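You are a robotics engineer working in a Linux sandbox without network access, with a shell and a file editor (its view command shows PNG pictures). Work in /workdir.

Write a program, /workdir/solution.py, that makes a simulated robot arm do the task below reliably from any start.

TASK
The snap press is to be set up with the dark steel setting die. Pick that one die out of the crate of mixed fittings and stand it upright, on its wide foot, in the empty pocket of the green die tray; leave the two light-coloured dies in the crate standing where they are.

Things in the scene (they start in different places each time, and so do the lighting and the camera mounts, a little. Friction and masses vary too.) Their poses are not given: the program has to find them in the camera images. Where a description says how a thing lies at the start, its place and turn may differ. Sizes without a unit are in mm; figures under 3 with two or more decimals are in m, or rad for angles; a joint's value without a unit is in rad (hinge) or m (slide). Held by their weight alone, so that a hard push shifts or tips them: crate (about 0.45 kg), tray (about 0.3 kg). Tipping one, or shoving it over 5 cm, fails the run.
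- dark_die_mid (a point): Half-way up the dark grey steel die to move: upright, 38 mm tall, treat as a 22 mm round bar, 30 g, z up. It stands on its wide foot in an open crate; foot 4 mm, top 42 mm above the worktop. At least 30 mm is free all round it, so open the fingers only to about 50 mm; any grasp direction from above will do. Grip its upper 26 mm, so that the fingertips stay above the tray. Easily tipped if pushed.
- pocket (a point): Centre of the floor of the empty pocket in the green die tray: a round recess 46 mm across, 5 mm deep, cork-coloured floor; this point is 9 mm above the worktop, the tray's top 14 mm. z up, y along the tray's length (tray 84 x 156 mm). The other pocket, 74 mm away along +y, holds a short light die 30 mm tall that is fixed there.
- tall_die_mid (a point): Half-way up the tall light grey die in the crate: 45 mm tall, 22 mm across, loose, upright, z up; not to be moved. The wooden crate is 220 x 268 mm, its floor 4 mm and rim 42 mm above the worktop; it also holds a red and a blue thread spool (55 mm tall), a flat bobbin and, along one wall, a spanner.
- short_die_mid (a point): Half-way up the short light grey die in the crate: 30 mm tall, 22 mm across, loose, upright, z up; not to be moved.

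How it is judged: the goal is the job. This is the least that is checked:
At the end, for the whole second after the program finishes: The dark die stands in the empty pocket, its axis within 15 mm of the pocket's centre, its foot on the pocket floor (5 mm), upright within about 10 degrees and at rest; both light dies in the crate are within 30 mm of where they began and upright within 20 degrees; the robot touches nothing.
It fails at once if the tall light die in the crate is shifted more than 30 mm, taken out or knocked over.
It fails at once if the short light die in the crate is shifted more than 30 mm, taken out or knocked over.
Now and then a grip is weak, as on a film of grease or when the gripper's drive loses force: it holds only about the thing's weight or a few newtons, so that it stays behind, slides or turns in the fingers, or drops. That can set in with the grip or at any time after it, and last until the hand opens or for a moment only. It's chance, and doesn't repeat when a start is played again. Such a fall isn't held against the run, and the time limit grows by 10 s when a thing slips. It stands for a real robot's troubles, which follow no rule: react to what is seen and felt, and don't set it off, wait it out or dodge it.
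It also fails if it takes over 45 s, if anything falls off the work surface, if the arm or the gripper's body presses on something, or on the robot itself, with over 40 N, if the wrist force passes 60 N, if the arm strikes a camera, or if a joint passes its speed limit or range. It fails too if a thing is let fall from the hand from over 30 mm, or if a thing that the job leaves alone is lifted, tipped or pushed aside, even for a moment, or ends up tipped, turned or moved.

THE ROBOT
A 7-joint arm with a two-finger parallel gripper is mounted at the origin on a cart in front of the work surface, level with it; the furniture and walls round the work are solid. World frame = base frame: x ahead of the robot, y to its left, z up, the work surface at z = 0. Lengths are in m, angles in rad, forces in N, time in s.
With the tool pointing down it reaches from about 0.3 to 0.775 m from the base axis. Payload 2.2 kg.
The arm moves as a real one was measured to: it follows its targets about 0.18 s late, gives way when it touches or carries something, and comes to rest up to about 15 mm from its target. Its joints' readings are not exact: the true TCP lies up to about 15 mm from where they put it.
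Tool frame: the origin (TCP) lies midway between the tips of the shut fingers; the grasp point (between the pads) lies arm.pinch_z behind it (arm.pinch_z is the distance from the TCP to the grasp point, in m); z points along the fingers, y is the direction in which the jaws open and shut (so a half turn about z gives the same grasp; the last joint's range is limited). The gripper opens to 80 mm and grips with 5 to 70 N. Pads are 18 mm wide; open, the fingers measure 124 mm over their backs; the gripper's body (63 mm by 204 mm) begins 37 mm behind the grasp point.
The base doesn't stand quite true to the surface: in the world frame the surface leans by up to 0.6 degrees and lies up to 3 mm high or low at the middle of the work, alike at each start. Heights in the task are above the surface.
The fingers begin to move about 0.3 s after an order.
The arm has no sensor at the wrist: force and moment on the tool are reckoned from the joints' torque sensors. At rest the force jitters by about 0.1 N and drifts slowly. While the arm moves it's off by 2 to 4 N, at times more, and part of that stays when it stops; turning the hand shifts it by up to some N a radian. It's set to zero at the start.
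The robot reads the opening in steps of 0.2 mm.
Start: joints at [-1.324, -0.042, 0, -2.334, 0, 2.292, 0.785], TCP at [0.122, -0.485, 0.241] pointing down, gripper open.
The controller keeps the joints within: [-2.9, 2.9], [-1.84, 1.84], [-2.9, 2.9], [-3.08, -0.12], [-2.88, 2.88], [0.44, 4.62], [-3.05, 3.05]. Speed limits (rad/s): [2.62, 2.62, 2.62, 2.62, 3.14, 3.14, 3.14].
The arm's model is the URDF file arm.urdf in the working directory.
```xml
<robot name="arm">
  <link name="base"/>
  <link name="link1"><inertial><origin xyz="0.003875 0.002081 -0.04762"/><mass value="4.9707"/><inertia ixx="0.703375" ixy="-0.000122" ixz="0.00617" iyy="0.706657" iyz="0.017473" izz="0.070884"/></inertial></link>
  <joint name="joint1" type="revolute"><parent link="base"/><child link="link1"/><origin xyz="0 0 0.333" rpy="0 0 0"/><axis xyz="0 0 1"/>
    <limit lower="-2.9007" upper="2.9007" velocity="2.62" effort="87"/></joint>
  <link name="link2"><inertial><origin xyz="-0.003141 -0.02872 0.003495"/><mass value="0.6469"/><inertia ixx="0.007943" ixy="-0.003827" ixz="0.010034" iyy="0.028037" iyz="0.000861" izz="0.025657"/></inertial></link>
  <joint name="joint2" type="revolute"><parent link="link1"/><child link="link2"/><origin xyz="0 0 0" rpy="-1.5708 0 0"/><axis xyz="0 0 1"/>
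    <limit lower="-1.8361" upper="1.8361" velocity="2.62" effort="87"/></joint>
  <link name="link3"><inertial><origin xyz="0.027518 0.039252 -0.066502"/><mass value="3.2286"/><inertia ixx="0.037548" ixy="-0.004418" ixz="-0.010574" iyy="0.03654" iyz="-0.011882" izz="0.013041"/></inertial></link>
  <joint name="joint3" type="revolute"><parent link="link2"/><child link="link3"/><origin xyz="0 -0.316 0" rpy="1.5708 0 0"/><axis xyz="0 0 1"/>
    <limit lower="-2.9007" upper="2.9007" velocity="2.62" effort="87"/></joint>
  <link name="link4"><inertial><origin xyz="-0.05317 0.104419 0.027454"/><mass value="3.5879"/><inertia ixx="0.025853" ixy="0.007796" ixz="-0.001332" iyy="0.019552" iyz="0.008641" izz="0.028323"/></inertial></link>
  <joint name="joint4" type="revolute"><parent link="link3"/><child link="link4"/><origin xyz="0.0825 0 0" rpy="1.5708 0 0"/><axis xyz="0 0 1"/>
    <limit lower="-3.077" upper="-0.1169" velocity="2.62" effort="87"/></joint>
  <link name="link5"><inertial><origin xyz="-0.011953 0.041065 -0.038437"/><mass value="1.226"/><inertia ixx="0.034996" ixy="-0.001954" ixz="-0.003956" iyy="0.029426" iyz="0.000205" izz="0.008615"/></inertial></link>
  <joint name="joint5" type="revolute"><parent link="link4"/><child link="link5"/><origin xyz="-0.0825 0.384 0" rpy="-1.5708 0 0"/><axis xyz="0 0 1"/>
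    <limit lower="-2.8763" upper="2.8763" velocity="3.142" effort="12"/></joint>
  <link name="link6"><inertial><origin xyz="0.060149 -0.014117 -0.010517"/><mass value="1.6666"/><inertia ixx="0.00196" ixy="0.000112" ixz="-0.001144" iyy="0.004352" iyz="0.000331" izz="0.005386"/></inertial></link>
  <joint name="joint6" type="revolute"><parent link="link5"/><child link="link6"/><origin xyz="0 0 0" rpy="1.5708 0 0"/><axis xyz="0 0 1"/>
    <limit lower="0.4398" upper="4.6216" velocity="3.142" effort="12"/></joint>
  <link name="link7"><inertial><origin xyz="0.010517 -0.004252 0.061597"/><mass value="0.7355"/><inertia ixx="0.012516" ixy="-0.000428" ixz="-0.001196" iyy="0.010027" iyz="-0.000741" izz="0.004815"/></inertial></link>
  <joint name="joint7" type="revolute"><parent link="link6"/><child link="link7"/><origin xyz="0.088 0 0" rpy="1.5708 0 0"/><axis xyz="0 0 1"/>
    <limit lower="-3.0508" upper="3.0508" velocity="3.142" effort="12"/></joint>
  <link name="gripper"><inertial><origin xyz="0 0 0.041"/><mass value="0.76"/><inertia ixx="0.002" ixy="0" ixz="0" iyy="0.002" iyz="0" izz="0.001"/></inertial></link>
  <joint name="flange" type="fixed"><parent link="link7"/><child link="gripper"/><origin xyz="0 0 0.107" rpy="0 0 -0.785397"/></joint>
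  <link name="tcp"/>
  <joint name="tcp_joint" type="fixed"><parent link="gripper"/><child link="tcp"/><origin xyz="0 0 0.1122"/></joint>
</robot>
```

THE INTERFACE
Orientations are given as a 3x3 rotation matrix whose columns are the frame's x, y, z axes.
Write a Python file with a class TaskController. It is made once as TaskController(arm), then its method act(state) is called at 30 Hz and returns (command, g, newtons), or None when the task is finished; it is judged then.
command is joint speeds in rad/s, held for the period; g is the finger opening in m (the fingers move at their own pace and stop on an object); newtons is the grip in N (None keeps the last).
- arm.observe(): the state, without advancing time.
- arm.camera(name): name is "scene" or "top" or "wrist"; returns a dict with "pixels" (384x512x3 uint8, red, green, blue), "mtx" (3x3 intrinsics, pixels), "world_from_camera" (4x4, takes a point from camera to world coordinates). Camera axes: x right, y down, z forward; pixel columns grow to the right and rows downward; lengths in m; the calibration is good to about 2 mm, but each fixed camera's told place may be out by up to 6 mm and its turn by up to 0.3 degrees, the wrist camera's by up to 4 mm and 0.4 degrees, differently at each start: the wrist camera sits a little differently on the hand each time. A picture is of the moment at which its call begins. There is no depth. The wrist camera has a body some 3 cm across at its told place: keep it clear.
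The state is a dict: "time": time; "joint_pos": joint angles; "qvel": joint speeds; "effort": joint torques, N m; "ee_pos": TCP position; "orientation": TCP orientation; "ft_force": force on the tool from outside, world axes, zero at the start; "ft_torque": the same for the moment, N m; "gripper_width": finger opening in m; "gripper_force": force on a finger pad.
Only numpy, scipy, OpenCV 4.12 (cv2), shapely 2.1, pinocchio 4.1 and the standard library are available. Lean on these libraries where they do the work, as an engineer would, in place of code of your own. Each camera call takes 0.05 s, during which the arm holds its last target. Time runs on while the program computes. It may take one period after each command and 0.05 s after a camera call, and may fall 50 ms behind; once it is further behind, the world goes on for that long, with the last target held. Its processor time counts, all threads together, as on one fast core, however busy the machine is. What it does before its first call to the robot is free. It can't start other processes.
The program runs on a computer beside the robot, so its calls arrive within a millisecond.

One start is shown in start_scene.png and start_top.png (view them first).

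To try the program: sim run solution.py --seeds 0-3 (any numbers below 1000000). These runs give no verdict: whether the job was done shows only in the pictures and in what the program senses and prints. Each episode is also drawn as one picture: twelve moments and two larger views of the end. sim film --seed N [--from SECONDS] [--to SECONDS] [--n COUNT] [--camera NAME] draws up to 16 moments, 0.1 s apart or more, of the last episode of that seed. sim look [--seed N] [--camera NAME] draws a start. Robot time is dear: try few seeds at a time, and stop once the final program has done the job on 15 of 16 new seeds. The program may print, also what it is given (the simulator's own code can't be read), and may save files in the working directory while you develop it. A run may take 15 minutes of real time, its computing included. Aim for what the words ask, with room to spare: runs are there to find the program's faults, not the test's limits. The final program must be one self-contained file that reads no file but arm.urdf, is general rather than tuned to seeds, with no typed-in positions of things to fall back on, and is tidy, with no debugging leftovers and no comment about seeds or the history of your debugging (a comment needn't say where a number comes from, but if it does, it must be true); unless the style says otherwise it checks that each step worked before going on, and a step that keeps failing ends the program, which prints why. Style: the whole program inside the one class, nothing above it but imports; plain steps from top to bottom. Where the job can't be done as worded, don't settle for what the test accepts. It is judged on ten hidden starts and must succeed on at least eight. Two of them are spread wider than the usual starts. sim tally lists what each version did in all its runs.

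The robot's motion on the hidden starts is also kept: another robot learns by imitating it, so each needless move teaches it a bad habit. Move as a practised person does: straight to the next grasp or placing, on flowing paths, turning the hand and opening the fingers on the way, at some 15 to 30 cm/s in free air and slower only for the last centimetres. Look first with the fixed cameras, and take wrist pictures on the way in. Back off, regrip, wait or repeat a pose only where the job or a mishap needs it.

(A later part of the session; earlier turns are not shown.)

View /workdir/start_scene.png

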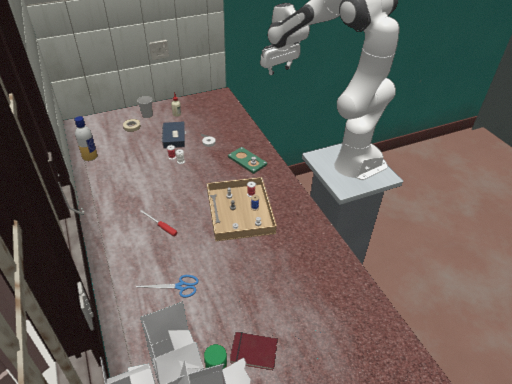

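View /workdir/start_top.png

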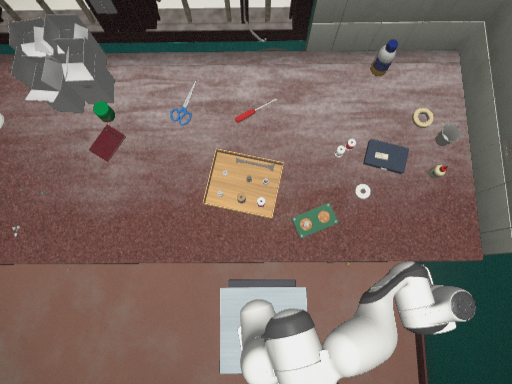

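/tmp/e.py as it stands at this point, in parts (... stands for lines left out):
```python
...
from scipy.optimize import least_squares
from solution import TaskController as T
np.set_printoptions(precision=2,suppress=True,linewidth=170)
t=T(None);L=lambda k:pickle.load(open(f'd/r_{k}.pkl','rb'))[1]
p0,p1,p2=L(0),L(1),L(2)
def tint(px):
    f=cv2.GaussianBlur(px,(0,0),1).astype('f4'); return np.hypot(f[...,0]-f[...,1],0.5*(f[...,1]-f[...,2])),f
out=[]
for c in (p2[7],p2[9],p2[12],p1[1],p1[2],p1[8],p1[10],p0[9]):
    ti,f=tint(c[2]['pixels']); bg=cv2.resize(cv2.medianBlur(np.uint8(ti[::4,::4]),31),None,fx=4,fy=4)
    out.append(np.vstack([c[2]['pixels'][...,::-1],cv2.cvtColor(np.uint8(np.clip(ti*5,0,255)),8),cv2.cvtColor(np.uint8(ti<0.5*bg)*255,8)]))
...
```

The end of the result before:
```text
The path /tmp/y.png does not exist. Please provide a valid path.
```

```bash
cd /workdir; sed -i 's/p1\[8\],p1\[10\]/p1[8],p1[9]/' /tmp/e.py; python /tmp/e.py
```

View /tmp/z.png

View /tmp/y.png

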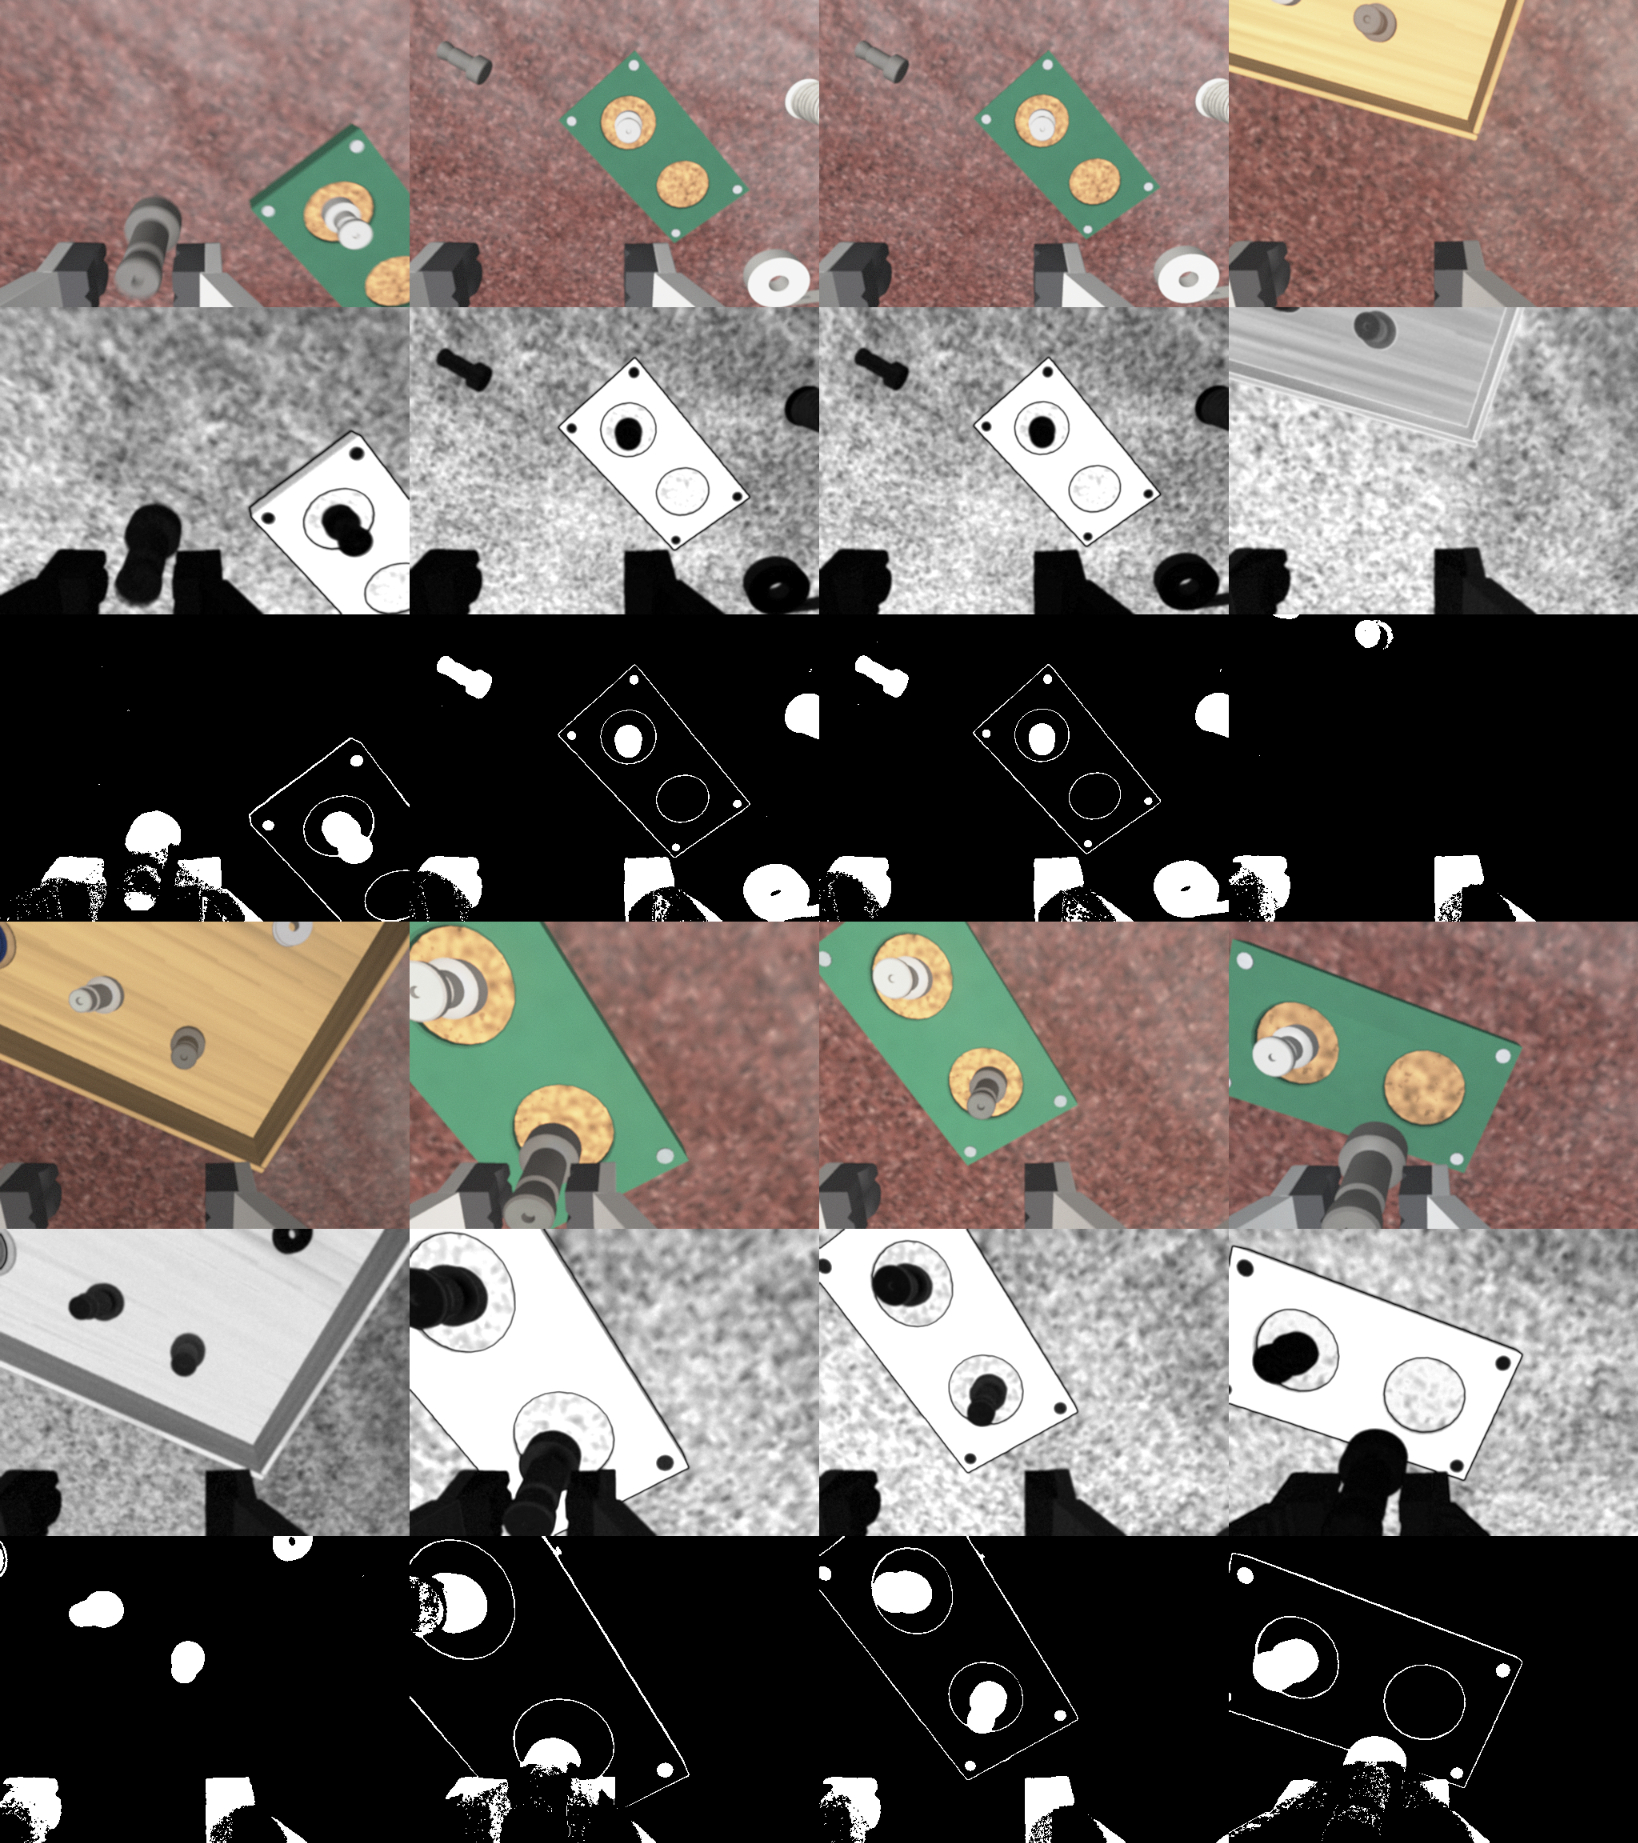

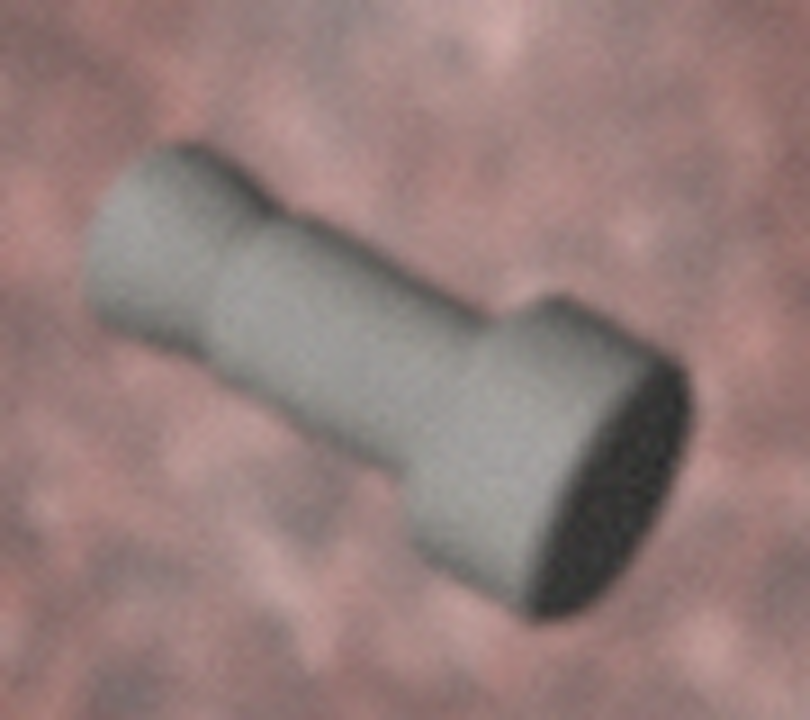

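```bash
cd /workdir; cp solution.py v1.py; cat > solution.py <<'E'
import cv2
import numpy as np
import pinocchio as pin
from scipy.optimize import least_squares


class TaskController:
    """Takes the dark die out of the crate and stands it in the tray's empty pocket.

    Places are kept as the top camera sees them. Wrist pictures taken on the way in measure
    `skew`, the offset from those places to where the joint readings put them.
    """

    # Lengths in m. A round thing's outline is a stack of cylinders: (from, to, radius) on its axis.
    DIE = ((-0.019, -0.0105, 0.011), (-0.019, 0.012, 0.0064), (0.013, 0.0185, 0.007))
    POCKET = ((0.0, 0.0, 0.023),)
    DIE_HEIGHT, DIE_WIDTH = 0.038, 0.022
    CRATE_SIZE, CRATE_FLOOR = (0.220, 0.268), 0.004
    TRAY_SIZE, POCKET_FLOOR, POCKET_PITCH = (0.084, 0.156), 0.009, 0.074
    LEVELS = (0.014, 0.049, 0.060)  # tops of: tray and spanner; dies and crate rim; spools and clutter
    MAP_STEP, MAP_ORIGIN, MAP_SIZE = 0.002, np.array([0.15, -0.75]), (400, 750)
    PAD_CORNER = np.array([0.0088, 0.00885, -0.004])  # a pad's outer corner in the shut hand's frame
    UP = np.array([0.0, 0.0, 1.0])

    OPENING, GRIP_FORCE = 0.050, 30.0
    HOVER, LIFT = 0.105, 0.090
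    FAST, BRISK, SLOW, GENTLE, TURN_RATE = 0.28, 0.18, 0.07, 0.05, 1.2
    DT = 1 / 30

    # The arm as springs and dampers at the joints and at the tool, fitted to recorded motions.
    JOINT_SPRING = np.diag([41.6, 56.3, 58.7, 44.5, 48.7, 65.0, 13.3])
    JOINT_DAMPER = np.diag([4.9, 8.9, 7.2, 7.2, 2.9, 6.9, 1.1])
    TOOL_SPRING = np.diag([383.0] * 3 + [20.0] * 3)
    TOOL_DAMPER = np.diag([33.0] * 3 + [2.7] * 3)
    FRICTION = np.array([0.84, 1.98, 0.87, 1.90, 1.49, 1.04, 0.79])

    def __init__(self, arm):
        cv2.setNumThreads(1)
        self.arm = arm
        self.model = pin.buildModelFromUrdf("arm.urdf")
        self.data = self.model.createData()
        self.tcp = self.model.getFrameId("tcp")
        self.lowest = self.model.lowerPositionLimit + [0.1, 0.1, 0.1, 0.1, 0.1, 0.5, 0.1]
        self.highest = self.model.upperPositionLimit - 0.1
        angles = np.linspace(0, 2 * np.pi, 120, endpoint=False)
        self.compass = np.c_[np.cos(angles), np.sin(angles)]
        self.window = np.hanning(32)[1:-1] / np.hanning(32).sum()
        self.opening = self.OPENING
        self.skew = np.zeros(3)
        self.slip = pin.SE3.Identity()  # hand motion that makes up for the die's shift in the fingers
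        self.mount_errors = []
        self.last_look = 0.0
        self.steps = self.job()

    def act(self, state):
        self.state = state
        try:
            return next(self.steps, None)
        except RuntimeError as reason:
            print("Stopped:", reason)
            return None

    # ------------------------------------------------------------------ the job

    def job(self):
        self.start_servo()
        self.survey()
        for _ in range(5):
            if (yield from self.pick()):
                yield from self.put_down()
            yield from self.look_for_die()
            if self.die_in_pocket():
                yield from self.wait(1.0, self.at_rest)
                print("The dark die stands in the pocket.")
                return
        raise RuntimeError("the die is still not standing in the pocket after five grasps")

    def pick(self):
        """Goes to the die, correcting by wrist pictures, and grips it. Tells whether it is held."""
        grasp, self.opening, width = self.choose_grasp()
        self.sightings = 0
        yield from self.move(self.backed_off(grasp, self.HOVER), self.FAST, self.track_die)
        self.free_force = self.state["ft_force"][2]
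        yield from self.move(self.backed_off(grasp, 0.035), self.BRISK, self.track_die)
        yield from self.wait(1.0, lambda: self.track_die() or self.sightings >= 2)
        if not self.sightings:
            print("The die is not where it was seen.")
            return False
        yield from self.move(grasp, self.SLOW, lambda: self.track_die() or self.pressing(10))
        yield from self.wait(1.0, lambda: self.track_die() or self.pressing(10) or self.near(grasp))
        if self.pressing(10):
            print("The hand met something on its way to the die.")
            self.halt()
            return False

        for _ in range(3):
            self.opening = 0.0
            firm = yield from self.wait(1.1, lambda: self.state["gripper_force"] > 0.6 * self.GRIP_FORCE)
            if abs(self.state["gripper_width"] - width) > 0.005:
                print("The fingers missed the die.")
                return False
            if firm:
                self.note_hold(width)
                return True
            print("The grip is weak: gripping again.")
            yield from self.open_hand(width + 0.015)
        raise RuntimeError("the gripper does not reach its force")

    def put_down(self):
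        """Carries the die to the pocket or, if it can't be stood up from this hold, to a clear spot."""
        lifted = self.raised(self.lead, self.LIFT)
        rest, self.to_pocket = self.choose_put_down(lifted)
        above = self.raised(rest, 0.020)
        route = ((lifted, self.BRISK), (self.backed_off(above, 0.070), self.FAST), (above, self.BRISK))
        for pose, speed in route:
            self.free_force = self.state["ft_force"][2]
            if (yield from self.move(pose, speed, self.watch_carry)):
                print("The die slipped out of the fingers.")
                self.die = self.hand().act(self.held_centre)
                return

        def landed():
            gap = self.hand().translation[2] - (rest * self.slip).translation[2]
            return self.watch_carry() or self.pressing(2.5 if gap < 0.003 else 7.0)

        for depth in (0.003, 0.007):
            if (yield from self.move(self.raised(rest, -depth), self.GENTLE, landed)):
                break
            if (yield from self.wait(0.6, landed)):
                break
        self.halt()
        self.die = rest.act(self.held_centre)
        self.axis = rest.rotation @ self.held_axis
        yield from self.open_hand(self.held_width + 0.020)

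    def look_for_die(self):
        """Draws the open hand back and finds the die, from higher up and around if need be."""
        self.opening = max(self.opening, self.held_width + 0.020)
        self.lead, self.slip = self.lead * self.slip, pin.SE3.Identity()
        self.sightings = 0
        last_known = self.die
        hand = self.lead.rotation
        clear = self.backed_off(self.lead, max(self.HOVER - self.lead.translation[2], 0.0))
        if np.linalg.norm((self.lead.translation - last_known)[:2]) < 0.05:
            if (yield from self.move(clear, self.BRISK, self.spot_die)) or (yield from self.wait(0.6, self.spot_die)):
                return
        level = self.turn_onto(hand[:, 2], -self.UP) @ hand
        for x, y, height in ((0, 0, 0.17), (0, 0, 0.27), (0, -0.15, 0.27), (-0.1, 0, 0.27), (0.1, 0.15, 0.27)):
            place = last_known[:2] + [x, y]
            place *= np.clip(np.linalg.norm(place), 0.36, 0.68) / np.linalg.norm(place)
            view = pin.SE3(level, np.r_[place, height])
            if (yield from self.move(view, self.FAST, self.spot_die)) or (yield from self.wait(0.8, self.spot_die)):
                return
        raise RuntimeError("the die is nowhere to be seen")

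    def open_hand(self, width):
        self.opening = width
        yield from self.wait(1.0, lambda: self.state["gripper_width"] > min(width - 0.012, self.held_width + 0.004))

    def note_hold(self, width):
        """Where the die is in the hand, given that the pads centre it and square it up."""
        hand = self.hand()
        self.held_width = width
        self.held_centre = hand.actInv(self.die) * [1, 0, 1]
        axis = hand.rotation.T @ self.axis * ([1, 0, 1] if width == self.DIE_WIDTH else [0, 1, 0])
        self.held_axis = axis / np.linalg.norm(axis)
        self.shift_in_hand = np.zeros(2)

    def die_in_pocket(self):
        off = self.die - self.DIE_HEIGHT / 2 * self.UP - self.pocket
        return self.axis[2] > 0.98 and np.linalg.norm(off[:2]) < 0.011 and abs(off[2]) < 0.008

    # ------------------------------------------------------------------ choosing hand poses

    def choose_grasp(self):
        """The hand's pose, its opening and the width to expect between the pads."""
        options = []

        def offer(yaw, lean, pinch, opening, width, bonus):
            hand = pin.rpy.rpyToMatrix(np.pi, lean, yaw)
            options.append((pin.SE3(hand, pinch + self.arm.pinch_z * hand[:, 2]), opening, bonus, width))

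        if abs(self.axis[2]) > 0.7:
            # A die on its head is taken aslant, so that it can be laid down.
            lean = 0.0 if self.axis[2] > 0 else -np.pi / 4
            for yaw in np.radians(np.arange(0, 360, 6)):
                offer(yaw, lean, self.die + 0.010 * self.UP, self.OPENING, self.DIE_WIDTH, 0.0)
        else:
            # A fallen die taken aslant from its head's side can be stood up at once.
            # Where there is no room for that, it is taken from above and moved into the open.
            heading = np.arctan2(self.axis[1], self.axis[0])
            aslant, low = self.die + 0.007 * self.axis + 0.005 * self.UP, self.die + 0.003 * self.UP
            offer(heading + np.pi, -np.radians(47), aslant, 0.042, self.DIE_WIDTH, 0.025)
            offer(heading, np.radians(40), aslant, 0.042, self.DIE_WIDTH, 0.025)
            for flip in (0, np.pi):
                for shift in (-0.008, 0.0, 0.008):
                    offer(heading + flip, 0.0, low + shift * self.axis, 0.036, self.DIE_WIDTH, -abs(shift) / 4)
                offer(heading + flip + np.pi / 2, 0.0, low, 0.052, self.DIE_HEIGHT, -0.003)
        pose, opening, _, width = self.best_option(options, self.lead, "grasp the die")
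        return pose, opening, width

    def choose_put_down(self, start):
        """The hand's pose at which the held die is at rest, and whether that is in the pocket."""
        down = pin.rpy.rpyToMatrix(np.pi, 0, 0)
        axis = down @ self.held_axis
        to_pocket = axis[2] > np.cos(np.radians(55))
        if to_pocket:
            centre, hand = self.pocket + self.DIE_HEIGHT / 2 * self.UP, self.turn_onto(axis, self.UP) @ down
        else:
            centre, hand = self.clear_spot(), self.turn_onto(axis, axis * [1, 1, 0]) @ down
        options = []
        for yaw in np.radians(np.arange(0, 360, 10)):
            turned = pin.rpy.rpyToMatrix(0, 0, yaw) @ hand
            # A lying die is easiest to stand up with its head towards the robot.
            bonus = -0.02 * (turned @ self.held_axis)[:2] @ centre[:2] / np.linalg.norm(centre[:2])
            options.append((pin.SE3(turned, centre - turned @ self.held_centre), self.held_width + 0.020, bonus))
        return self.best_option(options, start, "put the die down")[0], to_pocket

    def clear_spot(self):
        """Where a die can lie on open worktop, well within reach and near the pocket."""
        spots = self.on_map(np.mgrid[:self.MAP_SIZE[0]:5, :self.MAP_SIZE[1]:5].reshape(2, -1).T)
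        spots = spots[(np.linalg.norm(spots, axis=1) < 0.66) & (spots[:, 0] > 0.42)]
        room = self.room(np.c_[spots, np.zeros(len(spots))])
        merit = np.minimum(room, 0.12) - 0.15 * np.linalg.norm(spots - self.pocket[:2], axis=1)
        return np.r_[spots[merit.argmax()], self.DIE_WIDTH / 2]

    def best_option(self, options, start, purpose):
        """Of (pose, opening, bonus, ...), one that is in reach, has room and needs little turning."""
        ranked = []
        for option in options:
            pose, opening, bonus = option[:3]
            swing = np.arctan2(*pose.translation[1::-1]) - np.arctan2(*start.translation[1::-1])
            turn = np.linalg.norm(pin.log3(pose.rotation.T @ pin.rpy.rpyToMatrix(0, 0, swing) @ start.rotation))
            room = min(self.hand_room(self.backed_off(pose, height), opening) for height in (0, 0.015, 0.035))
            if room > 0.002:
                ranked.append((min(room, 0.014) + bonus - 0.006 * turn, option))
        for _, option in sorted(ranked, key=lambda entry: -entry[0]):
            if self.can_follow([start, self.backed_off(option[0], self.LIFT), option[0]], option[1]):
                return option
        raise RuntimeError(f"there is no room or reach to {purpose}")

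    def can_follow(self, poses, opening):
        """Whether the arm can pass through the poses with hand and wrist clear of everything."""
        joints = self.trail[-1]
        for start, end in zip(poses, poses[1:]):
            for share in np.linspace(0.1, 1, 10):
                pose = self.between(start, end, share)
                joints, miss = self.solve_joints(pose, joints)
                wrist = self.data.oMi[6].translation - self.skew
                if miss > 0.01 or self.hand_room(pose, opening) <= 0 or min(self.room(wrist), wrist[2]) < 0.075:
                    return False
        return True

    def hand_room(self, pose, opening):
        """The least distance from fingers, gripper body and wrist camera to the things around."""
        points = self.hand_points + self.finger_sides * opening / 2
        return self.room(points @ pose.rotation.T + pose.translation).min()

    def room(self, points):
        cells = np.clip(((points[..., :2] - self.MAP_ORIGIN) / self.MAP_STEP).round().astype(int),
                        0, np.subtract(self.MAP_SIZE, 1))
        above = np.maximum(points[..., 2:] - self.LEVELS, 0)
        return np.hypot(self.distances[cells[..., 1], cells[..., 0]], above).min(-1)

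    def model_hand(self):
        """Points on the shut hand, and the way that each moves as the fingers open."""
        x, y, z = np.mgrid[-0.009:0.009:3j, 0:1:3j, -0.045:0:5j].reshape(3, -1)
        finger = np.c_[x, y * (0.013 - 0.2 * z), z]
        body = np.mgrid[-0.032:0.032:4j, -0.102:0.102:15j, -0.110:-0.046:2j].reshape(3, -1).T
        camera = np.mgrid[0.047:0.083:3j, 0.006:0.042:3j, -0.110:-0.074:2j].reshape(3, -1).T
        self.hand_points = np.vstack([finger, finger * [1, -1, 1], body, camera])
        self.finger_sides = np.zeros_like(self.hand_points)
        self.finger_sides[:2 * len(finger), 1] = np.repeat([1, -1], len(finger))

    # ------------------------------------------------------------------ top camera

    def survey(self):
        """Finds the dark die and the empty pocket, and maps what the hand has to keep clear of."""
        picture = self.arm.camera("top")
        rgb = self.plan_view(picture, 0.02)
        hsv = cv2.cvtColor(rgb, cv2.COLOR_RGB2HSV)
        low, middle, tall = np.zeros((3, *rgb.shape[:2]), np.uint8)

        # In the crate, whatever isn't wood is a fitting; the die is the darkest solid grey one.
        wood = cv2.inRange(hsv, (12, 60, 100), (33, 255, 255))
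        crate = self.find_rectangle(wood, self.CRATE_SIZE, "crate")
        inside = cv2.erode(crate, np.ones((13, 13)))
        floor = np.median(hsv[..., 2][(wood & inside) > 0])
        count, labels, stats, centres = cv2.connectedComponentsWithStats(inside & ~wood)
        thickness = cv2.distanceTransform(inside & ~wood, cv2.DIST_L2, 5) * self.MAP_STEP
        greys = {}
        for k in np.flatnonzero(stats[1:, 4] >= 4) + 1:
            left, top, width, height = stats[k, :4]
            box = np.s_[top:top + height, left:left + width]
            blob, size = labels[box] == k, max(width, height) * self.MAP_STEP
            colours = rgb[box][blob].astype(int)
            if size > 0.06:
                low[box][blob] = 255
            elif size < 0.036 and thickness[box][blob].max() > 0.0075 and (colours[:, 2] - colours[:, 0]).max() < 15:
                greys[k] = colours.mean() / floor
            else:
                self.draw_disc(tall, centres[k], 0.020)
        if not greys or min(greys.values()) > 0.67:
            raise RuntimeError("no dark die is to be seen in the crate")
        dark = min(greys, key=greys.get)
        self.die = np.r_[self.on_map(centres[dark]), self.CRATE_FLOOR + self.DIE_HEIGHT / 2]
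        self.axis = self.UP
        for k in set(greys) - {dark}:
            self.draw_disc(middle, centres[k], 0.012)
        middle |= crate & ~cv2.erode(crate, np.ones((9, 9)))

        # The empty pocket is the widest patch of cork on the tray.
        level = cv2.cvtColor(self.plan_view(picture, self.POCKET_FLOOR), cv2.COLOR_RGB2HSV)
        tray = self.find_rectangle(cv2.inRange(level, (50, 50, 40), (95, 255, 255)), self.TRAY_SIZE, "tray")
        depth = cv2.distanceTransform(tray & cv2.inRange(level, (5, 60, 80), (35, 255, 255)), cv2.DIST_L2, 5)
        if depth.max() * self.MAP_STEP < 0.015:
            raise RuntimeError("the tray has no empty pocket")
        pocket = np.argwhere(depth > 0.8 * depth.max()).mean(0)[::-1]
        self.pocket = np.r_[self.on_map(pocket), self.POCKET_FLOOR]
        along = np.argwhere(tray).mean(0)[::-1] - pocket
        self.draw_disc(middle, pocket + along / np.linalg.norm(along) * self.POCKET_PITCH / self.MAP_STEP, 0.012)
        low |= tray

        # Clutter is whatever else stands out from the worktop around it.
        worktop = cv2.resize(cv2.medianBlur(rgb[::5, ::5], 21), self.MAP_SIZE)
        contrast = cv2.absdiff(cv2.blur(rgb, (3, 3)), worktop)
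        tall |= ~cv2.inRange(contrast, (0, 0, 0), (45, 45, 45)) & ~cv2.dilate(crate | tray, np.ones((25, 25)))
        self.distances = self.MAP_STEP * np.dstack([cv2.distanceTransform(~layer, cv2.DIST_L2, 5)
                                                    for layer in (low, middle, tall)])

    def plan_view(self, picture, height):
        """The picture laid out on a level plane: columns along x, rows along y."""
        to_camera = np.linalg.inv(picture["world_from_camera"])[:3]
        plane = np.array([[self.MAP_STEP, 0, self.MAP_ORIGIN[0]], [0, self.MAP_STEP, self.MAP_ORIGIN[1]],
                          [0, 0, height], [0, 0, 1]])
        return cv2.warpPerspective(picture["pixels"], picture["mtx"] @ to_camera @ plane, self.MAP_SIZE,
                                   flags=cv2.INTER_LINEAR | cv2.WARP_INVERSE_MAP)

    def find_rectangle(self, mask, size, name):
        """A mask of the rectangle round the blob that comes closest to the given size."""
        outlines = cv2.findContours(mask, cv2.RETR_EXTERNAL, cv2.CHAIN_APPROX_SIMPLE)[0]
        boxes = [cv2.minAreaRect(outline) for outline in outlines]
        misfits = [np.abs(np.sort(box[1]) * self.MAP_STEP / size - 1).max() for box in boxes]
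        if not boxes or min(misfits) > 0.25:
            raise RuntimeError(f"the {name} is not to be seen")
        corners = cv2.boxPoints(boxes[np.argmin(misfits)])
        return cv2.fillConvexPoly(np.zeros_like(mask), np.int32(corners.round()), 255)

    def draw_disc(self, layer, cell, radius):
        cv2.circle(layer, np.int32(cell.round()), round(radius / self.MAP_STEP), 255, -1)

    def on_map(self, cells):
        return self.MAP_ORIGIN + self.MAP_STEP * cells

    # ------------------------------------------------------------------ wrist camera

    def track_die(self):
        """On the way in: corrects the skew by where the die is seen."""
        if self.look_due(self.die):
            picture = self.snap()
            fits = [self.fit_outline(picture, points, self.DIE, start, self.axis)
                    for points, start in self.blobs(picture, self.grey_mask(picture), self.DIE, self.die, 0.035)]
            share, centre, _ = max(fits, key=lambda fit: fit[0], default=(0, None, None))
            if share > 0.7 and abs(centre[2] - self.die[2]) < 0.025:
                self.skew += centre - self.die
                self.sightings += 1

    def watch_carry(self):
        """While carrying: follows the pocket and the die in the fingers. Tells whether the die is gone."""
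        if self.state["gripper_width"] < self.held_width - 0.005:
            return True
        if self.to_pocket and self.look_due(self.pocket):
            picture = self.snap()
            self.track_pocket(picture)
            self.track_hold(picture)
        return False

    def track_pocket(self, picture):
        red, green, blue = cv2.split(cv2.GaussianBlur(picture["pixels"], (0, 0), 0.8).astype(np.float32))
        cork = (red > green) & (red > 1.25 * blue)
        by_tray = cv2.dilate(np.uint8(green > 1.2 * red), np.ones((7, 7)))
        for points, start in self.blobs(picture, cork, self.POCKET, self.pocket, 0.035, by_tray):
            share, centre, _ = self.fit_outline(picture, points, self.POCKET, start, self.UP)
            if share > 0.7 and abs(centre[2] - self.pocket[2]) < 0.025:
                self.skew += centre - self.pocket
                return

    def track_hold(self, picture):
        """Measures how far the die has slid and swung in the fingers, and makes the hand allow for it."""
        if self.held_axis[2] > -0.95:
            return
        camera = dict(picture, world_from_camera=picture["mount"])
        fingertips = self.project(camera, self.PAD_CORNER)[1] - 5
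        column = self.project(camera, self.held_centre)[0]
        outlines = cv2.findContours(np.uint8(self.grey_mask(picture)), cv2.RETR_EXTERNAL, cv2.CHAIN_APPROX_NONE)[0]
        inside = (column, fingertips)
        points = max(outlines, key=lambda outline: cv2.pointPolygonTest(outline, inside, True))[:, 0]
        points = points[(points[:, 1] < fingertips) & (abs(points[:, 0] - column) < 60)][::3]
        if len(points) < 25:
            return

        def shifted(shift):
            pivot = pin.SE3(np.eye(3), -self.arm.pinch_z * self.UP)
            swung = pin.SE3(pin.rpy.rpyToMatrix(0, shift[1], 0), np.zeros(3))
            return pivot * swung * pivot.inverse() * pin.SE3(np.eye(3), -shift[0] * self.held_axis)

        def misfit(shift):
            motion = shifted(shift)
            return self.misfit(camera, points, self.DIE, motion.act(self.held_centre), motion.rotation @ self.held_axis)

        if np.median(np.abs(misfit(self.shift_in_hand))) > 3:
            fit = least_squares(misfit, self.shift_in_hand, x_scale=(1e-3, 0.03), loss="soft_l1", max_nfev=20,
                                bounds=((-0.006, -0.6), (0.018, 0.6)))
            if np.mean(np.abs(fit.fun) < 1.5) > 0.7:
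                print(f"The die has slid {1000 * fit.x[0]:.0f} mm and swung {np.degrees(fit.x[1]):.0f} degrees.")
                self.shift_in_hand, self.slip = fit.x, shifted(fit.x).inverse()

    def spot_die(self):
        """Seeks the die in any posture. Tells whether it has been seen to be at rest."""
        if self.state["time"] - self.last_look < 0.25 or self.hand().translation[2] < 0.06:
            return False
        picture = self.snap()
        near = np.r_[self.die[:2], 0.018]
        best = (0.75, None, None)
        for points, start in self.blobs(picture, self.grey_mask(picture), self.DIE, near, 0.5):
            if self.room(np.r_[start[:2], 0.030]) == 0:
                continue
            spread = np.array([self.back_project(picture, point, start[2]) for point in points]) - start
            lengthwise = np.linalg.svd(spread, full_matrices=False)[2][0]
            for axis in (self.UP, lengthwise, -lengthwise, -self.UP):
                fit = self.fit_outline(picture, points, self.DIE, start, axis)
                if fit[0] > best[0] and 0 < fit[1][2] < 0.045:
                    best = fit
                if best[0] > 0.95:
                    break
        _, centre, axis = best
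        if centre is None:
            return False
        still = self.sightings > 0 and np.linalg.norm(centre - self.die) < 0.004 and axis @ self.axis > 0.95
        self.die, self.axis = centre, axis
        self.sightings += 1
        return still

    def look_due(self, point):
        """Whether it is time for another picture, and one would show the point clear of the fingers."""
        x, y, z = self.hand().actInv(point)
        in_view = 0.025 < z < 0.20 and 0.004 - 0.3 * z < x < 0.08 and -0.45 * z - 0.01 < y < 0.45 * z + 0.05
        return in_view and self.state["time"] - self.last_look > 0.24

    def snap(self):
        """A wrist picture, its pose corrected by where the finger pads appear."""
        state = self.arm.observe()
        picture = self.arm.camera("wrist")
        self.last_look = state["time"]
        hand = pin.SE3(state["orientation"], state["ee_pos"]).homogeneous
        mount = np.linalg.inv(hand) @ picture["world_from_camera"]
        if len(self.mount_errors) < 3 and abs(state["gripper_width"] - self.opening) < 0.001:
            self.measure_mount(dict(picture, world_from_camera=mount), state["gripper_width"])
        if self.mount_errors:
            mount[:3, 3] += np.median(self.mount_errors, axis=0)
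        hand[:3, 3] -= self.skew
        return dict(picture, world_from_camera=hand @ mount, mount=mount)

    def measure_mount(self, camera, width):
        """Finds each pad's outer corner by its two edges, and from both the camera's true place."""
        grey = cv2.cvtColor(camera["pixels"], cv2.COLOR_RGB2GRAY).astype(np.float32)
        shade = cv2.GaussianBlur(np.log(grey + 15), (0, 0), 1)
        across, down = np.tanh(cv2.Sobel(shade, -1, 1, 0) / 2), np.tanh(cv2.Sobel(shade, -1, 0, 1) / 2)
        along = np.linspace(0.15, 0.85, 10)[:, None]
        corners, seen = [], []
        for side in (-1, 1):
            corner = (self.PAD_CORNER + [0, width / 2, 0]) * [1, side, 1]
            edges = ((-down, [0, -side * 0.008, 0]), (side * across, [0, 0, -0.013]))
            score = sum(cv2.getRectSubPix(slope, (57, 57), tuple(pixel)) for slope, edge in edges
                        for pixel in self.project(camera, corner + along * edge))
            peak = cv2.minMaxLoc(cv2.resize(score, None, fx=5, fy=5, interpolation=cv2.INTER_CUBIC))[3]
            corners.append(corner)
            seen.append(self.project(camera, corner) + (np.array(peak) - 2) / 5 - 28)
        fit = least_squares(lambda error: (self.project(camera, corners - error) - seen).ravel(),
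                            np.zeros(3), x_scale=1e-3, method="lm")
        if np.abs(fit.fun).max() < 1.5 and np.abs(fit.x).max() < 0.008:
            self.mount_errors.append(fit.x)

    @staticmethod
    def grey_mask(picture):
        """Pixels that are not bright and have under half the colour of their surroundings."""
        red, green, blue = cv2.split(cv2.GaussianBlur(picture["pixels"], (0, 0), 0.8).astype(np.float32))
        tint = np.hypot(red - green, green - blue)
        coarse = np.uint8(np.clip(tint[::4, ::4], 26, 255))
        around = cv2.resize(cv2.medianBlur(coarse, 35), tint.shape[::-1])
        mask = (tint < around / 2) & (tint < 0.15 * green + 6) & (green < 180)
        return cv2.morphologyEx(np.uint8(mask), cv2.MORPH_OPEN, np.ones((5, 5)))

    def blobs(self, picture, mask, shape, place, reach, valid=None):
        """Outline points and rough centre of each blob near the place that is about the shape's size."""
        pose = picture["world_from_camera"]
        for outline in cv2.findContours(np.uint8(mask), cv2.RETR_LIST, cv2.CHAIN_APPROX_NONE)[0]:
            if len(outline) < 50:
                continue
            points = outline[:, 0]
            centre = self.back_project(picture, points.mean(0), place[2])
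            radius = shape[0][2] * picture["mtx"][0, 0] / ((centre - pose[:3, 3]) @ pose[:3, 2])
            if 0.5 < cv2.contourArea(outline) / (np.pi * radius ** 2) < 3 and np.linalg.norm(centre - place) < reach:
                if valid is not None:
                    points = points[valid[points[:, 1], points[:, 0]] > 0]
                if len(points) >= 40:
                    yield points[::len(points) // 40], centre

    def fit_outline(self, picture, points, shape, centre, axis):
        """Fits a round thing to outline points: the share of them that it meets, its centre and axis."""
        lying = abs(axis[2]) < 0.7

        def turned(x):
            return pin.rpy.rpyToMatrix(0, 0, x[3]) @ axis if lying else axis

        fit = least_squares(lambda x: self.misfit(picture, points, shape, x[:3], turned(x)), np.r_[centre, [0] * lying],
                            x_scale=[1e-3] * 3 + [0.05] * lying, loss="cauchy", xtol=1e-4, max_nfev=15)
        return np.mean(np.abs(fit.fun) < 1.5), fit.x[:3], turned(fit.x)

    def misfit(self, picture, points, shape, centre, axis):
        """Signed distances in pixels from outline points to a round thing's silhouette."""
        ring = self.compass[::4] @ self.turn_onto(self.UP, axis)[:, :2].T
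        rims = [[centre + end * axis + radius * ring for end in ends] for *ends, radius in shape]
        extent = (self.project(picture, np.reshape(rims, (len(shape), -1, 3))) @ self.compass.T).max(1)
        return ((points @ self.compass.T)[:, None] - extent).max(2).min(1) + 0.5

    @staticmethod
    def project(picture, points):
        pose = picture["world_from_camera"]
        rays = (points - pose[:3, 3]) @ pose[:3, :3] @ picture["mtx"].T
        return rays[..., :2] / rays[..., 2:]

    @staticmethod
    def back_project(picture, pixel, height):
        pose = picture["world_from_camera"]
        ray = pose[:3, :3] @ np.linalg.solve(picture["mtx"], np.r_[pixel, 1])
        return pose[:3, 3] + ray * (height - pose[2, 3]) / ray[2]

    # ------------------------------------------------------------------ motion

    def start_servo(self):
        """`lead` runs ahead on straight lines; the arm follows a moving average of its `trail` of joints."""
        self.lead = self.hand()
        self.target = self.state["joint_pos"].copy()
        self.trail = np.tile(self.target, (len(self.window) + 7, 1))
        self.trim = np.zeros(7)
        self.clock = self.state["time"]
        self.held_width = self.DIE_WIDTH
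        self.model_hand()

    def move(self, goal, speed, until=None):
        """Leads the hand to a pose; the next move blends in. Tells whether `until` cut it short."""
        while not (until and until()):
            distance = np.linalg.norm(goal.translation - self.lead.translation)
            angle = np.linalg.norm(pin.log3(goal.rotation @ self.lead.rotation.T))
            period = np.clip(self.arm.observe()["time"] - self.clock, self.DT, 3 * self.DT)
            share = period / max(distance / speed, angle / self.TURN_RATE, period)
            self.lead = self.between(self.lead, goal, share)
            yield self.servo()
            if share == 1:
                return False
        return True

    def wait(self, seconds, until):
        """Lets the arm catch up with the lead. Tells whether `until` came true in time."""
        end = self.state["time"] + seconds
        while not until():
            if self.state["time"] > end:
                return False
            yield self.servo()
        return True

    def halt(self):
        """Ends a slow move where the arm is now."""
        self.trail[:] = self.window @ self.trail[:len(self.window)]
        self.lead = self.hand() * self.slip.inverse()

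    def servo(self):
        """One command: the joint speeds that keep the arm on the trail in spite of lag and friction."""
        state = self.arm.observe()
        count = int(np.clip(round(2 * (state["time"] - self.clock) / self.DT), 2, 6))
        self.clock = state["time"]
        joints, _ = self.solve_joints(self.lead * self.slip, self.trail[-1])
        self.trail = np.vstack([self.trail[count:], np.linspace(self.trail[-1], joints, count + 1)[1:]])

        # The trail has two entries a period; a command takes effect some three periods on.
        now, after_now, before, soon, after = (self.window @ self.trail[k:k + len(self.window)] for k in (0, 1, 5, 6, 7))
        rate = (after - before) / self.DT
        acceleration = 4 * (after - 2 * soon + before) / self.DT ** 2
        error = now - state["joint_pos"]
        rate_error = 2 * (after_now - now) / self.DT - state["qvel"]
        self.trim = np.clip(self.trim + 3.5 * self.DT * np.clip(error, -0.03, 0.03), -0.04, 0.04)

        jacobian = pin.computeFrameJacobian(self.model, self.data, soon, self.tcp, pin.LOCAL_WORLD_ALIGNED)
        spring = self.JOINT_SPRING + jacobian.T @ self.TOOL_SPRING @ jacobian
        damper = self.JOINT_DAMPER + jacobian.T @ self.TOOL_DAMPER @ jacobian
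        torque = (0.8 * pin.crba(self.model, self.data, soon) @ acceleration + damper @ rate
                  + 0.85 * self.FRICTION * np.tanh((rate + 2.5 * error) / 0.012))
        wanted = soon + np.linalg.solve(spring, torque) + self.trim + 0.2 * error + 0.06 * rate_error
        wanted = np.clip(wanted, self.lowest - 0.08, self.highest + 0.08)
        speeds = np.clip((wanted - self.target) / self.DT, -2.0, 2.0)
        self.target += speeds * self.DT
        return speeds, self.opening, self.GRIP_FORCE

    def solve_joints(self, pose, joints):
        """Inverse kinematics from nearby joints, sparing the elbow's swivel; also the error left."""
        ease = np.array([1, 1, 0.1, 1, 1, 1, 1])[:, None]
        for _ in range(4):
            jacobian = pin.computeFrameJacobian(self.model, self.data, joints, self.tcp, pin.LOCAL_WORLD_ALIGNED)
            now = pin.updateFramePlacement(self.model, self.data, self.tcp)
            error = np.r_[pose.translation + self.skew - now.translation, pin.log3(pose.rotation @ now.rotation.T)]
            step = ease * jacobian.T @ np.linalg.solve(jacobian @ (ease * jacobian.T) + 1e-4 * np.eye(6), error)
            joints = np.clip(joints + step, self.lowest, self.highest)
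        return joints, np.linalg.norm(error)

    def hand(self):
        return pin.SE3(self.state["orientation"], self.state["ee_pos"] - self.skew)

    def near(self, pose):
        """Whether the hand is lined up with the pose, and will be there before the fingers stir."""
        x, y, z = pose.actInv(self.hand().translation)
        return abs(x) < 0.003 and abs(y) < 0.002 and abs(z) < 0.010

    def pressing(self, newtons):
        return self.state["ft_force"][2] - self.free_force > newtons

    def at_rest(self):
        return np.abs(self.trail - self.trail[-1]).max() < 0.01

    def raised(self, pose, height):
        return pin.SE3(pose.rotation, pose.translation + height * self.UP)

    @staticmethod
    def backed_off(pose, height):
        """The pose drawn back along the fingers until it is that much higher."""
        return pin.SE3(pose.rotation, pose.translation + height * pose.rotation[:, 2] / pose.rotation[2, 2])

    @staticmethod
    def between(start, end, share):
        turn = pin.exp3(share * pin.log3(end.rotation @ start.rotation.T))
        return pin.SE3(turn @ start.rotation, start.translation + share * (end.translation - start.translation))

    @staticmethod
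    def turn_onto(direction, other):
        return pin.Quaternion.FromTwoVectors(direction, other).matrix()
E
cat > /tmp/f.py <<'E'
import sys;sys.path.insert(0,'.')
import pickle,cv2,numpy as np,time,pinocchio as pin
from scipy.optimize import least_squares
from solution import TaskController as T
np.set_printoptions(precision=2,suppress=True,linewidth=170)
class A:
    pinch_z=.0088
    def camera(s,n): return s.c
    def observe(s): return s.st
obs=[]
for k in range(3):
    P=pickle.load(open(f'd/r_{k}.pkl','rb'))[1]; a=A();t=T(a);_,a.st,a.c=P[0];t.state=a.st;t.start_servo()
    t0=time.process_time();t.survey();t1=time.process_time();g=t.choose_grasp();print('survey',t1-t0,'grasp',time.process_time()-t1,g[0].rotation[:,0])
    if k==2: cv2.imwrite('/tmp/z.png',np.hstack([t.plan_view(a.c,.02)[...,::-1],np.uint8(t.distances==0)*255]))
    for n,st,c in P[1:]:
        if n!='wrist': continue
        a.st,a.c,t.state=st,c,st; pic=t.snap(); w=st['gripper_width']
        if w<0.025:
            if not hasattr(t,'held_centre'): t.note_hold(.022); print('held',t.held_centre*1e3,t.held_axis)
            t0=time.process_time();t.track_pocket(pic);t.track_hold(pic);print(' carry',t.skew*1e3,time.process_time()-t0);continue
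        if not hasattr(t,'held_centre'):
            for pts,s in t.blobs(pic,t.grey_mask(pic),t.DIE,t.die,.035):
                f=t.fit_outline(pic,pts,t.DIE,s,t.axis);print(' die',f[0],(f[1]-t.die+t.skew)*1e3);t.skew+=f[1]-t.die
                if st['ee_pos'][2]<.135: obs.append((k,dict(pic,world_from_camera=pic['world_from_camera']),pts,f[1],f[2]))
        else:
            t.last_look=0;t.sightings=0;t0=time.process_time();t.spot_die();print(' spot',t.sightings,t.die*1e3,t.axis,t.die_in_pocket(),time.process_time()-t0)
            if t.sightings:
              for pts,s in t.blobs(pic,t.grey_mask(pic),t.DIE,t.die,.02): obs.append((9,pic,pts,t.die,t.axis))
def sh(x): return ((-.019,x[0],.011),(-.019,.012,x[1]),(x[2],x[3],x[4]))
x0=np.r_[-.0105,.0064,.013,.0185,.007,np.concatenate([o[3] for o in obs])]
s=least_squares(lambda x:np.r_[np.concatenate([t.misfit(o[1],o[2],sh(x),x[5+3*i:8+3*i],o[4]) for i,o in enumerate(obs)]),(x[3]-.0187)*3e3],x0,x_scale=1e-3,loss='soft_l1')
print(s.x[:5]*1e3,s.fun.std(),(s.x-x0)[7::3]*1e3)
E
python /tmp/f.py
```

View /tmp/z.png

```text
survey 0.023372496999999992 grasp 0.013405066000000021 [0.87 0.5  0.  ]
Traceback (most recent call last):
  File "/tmp/f.py", line 23, in <module>
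    f=t.fit_outline(pic,pts,t.DIE,s,t.axis);print(' die',f[0],(f[1]-t.die+t.skew)*1e3);t.skew+=f[1]-t.die
  File "/workdir/solution.py", line 516, in fit_outline
    fit = least_squares(lambda x: self.misfit(picture, points, shape, x[:3], turned(x)), np.r_[centre, [0] * lying],
                                                                                                       ~~~~^~~~~~~
TypeError: can't multiply sequence by non-int of type 'numpy.bool'
```

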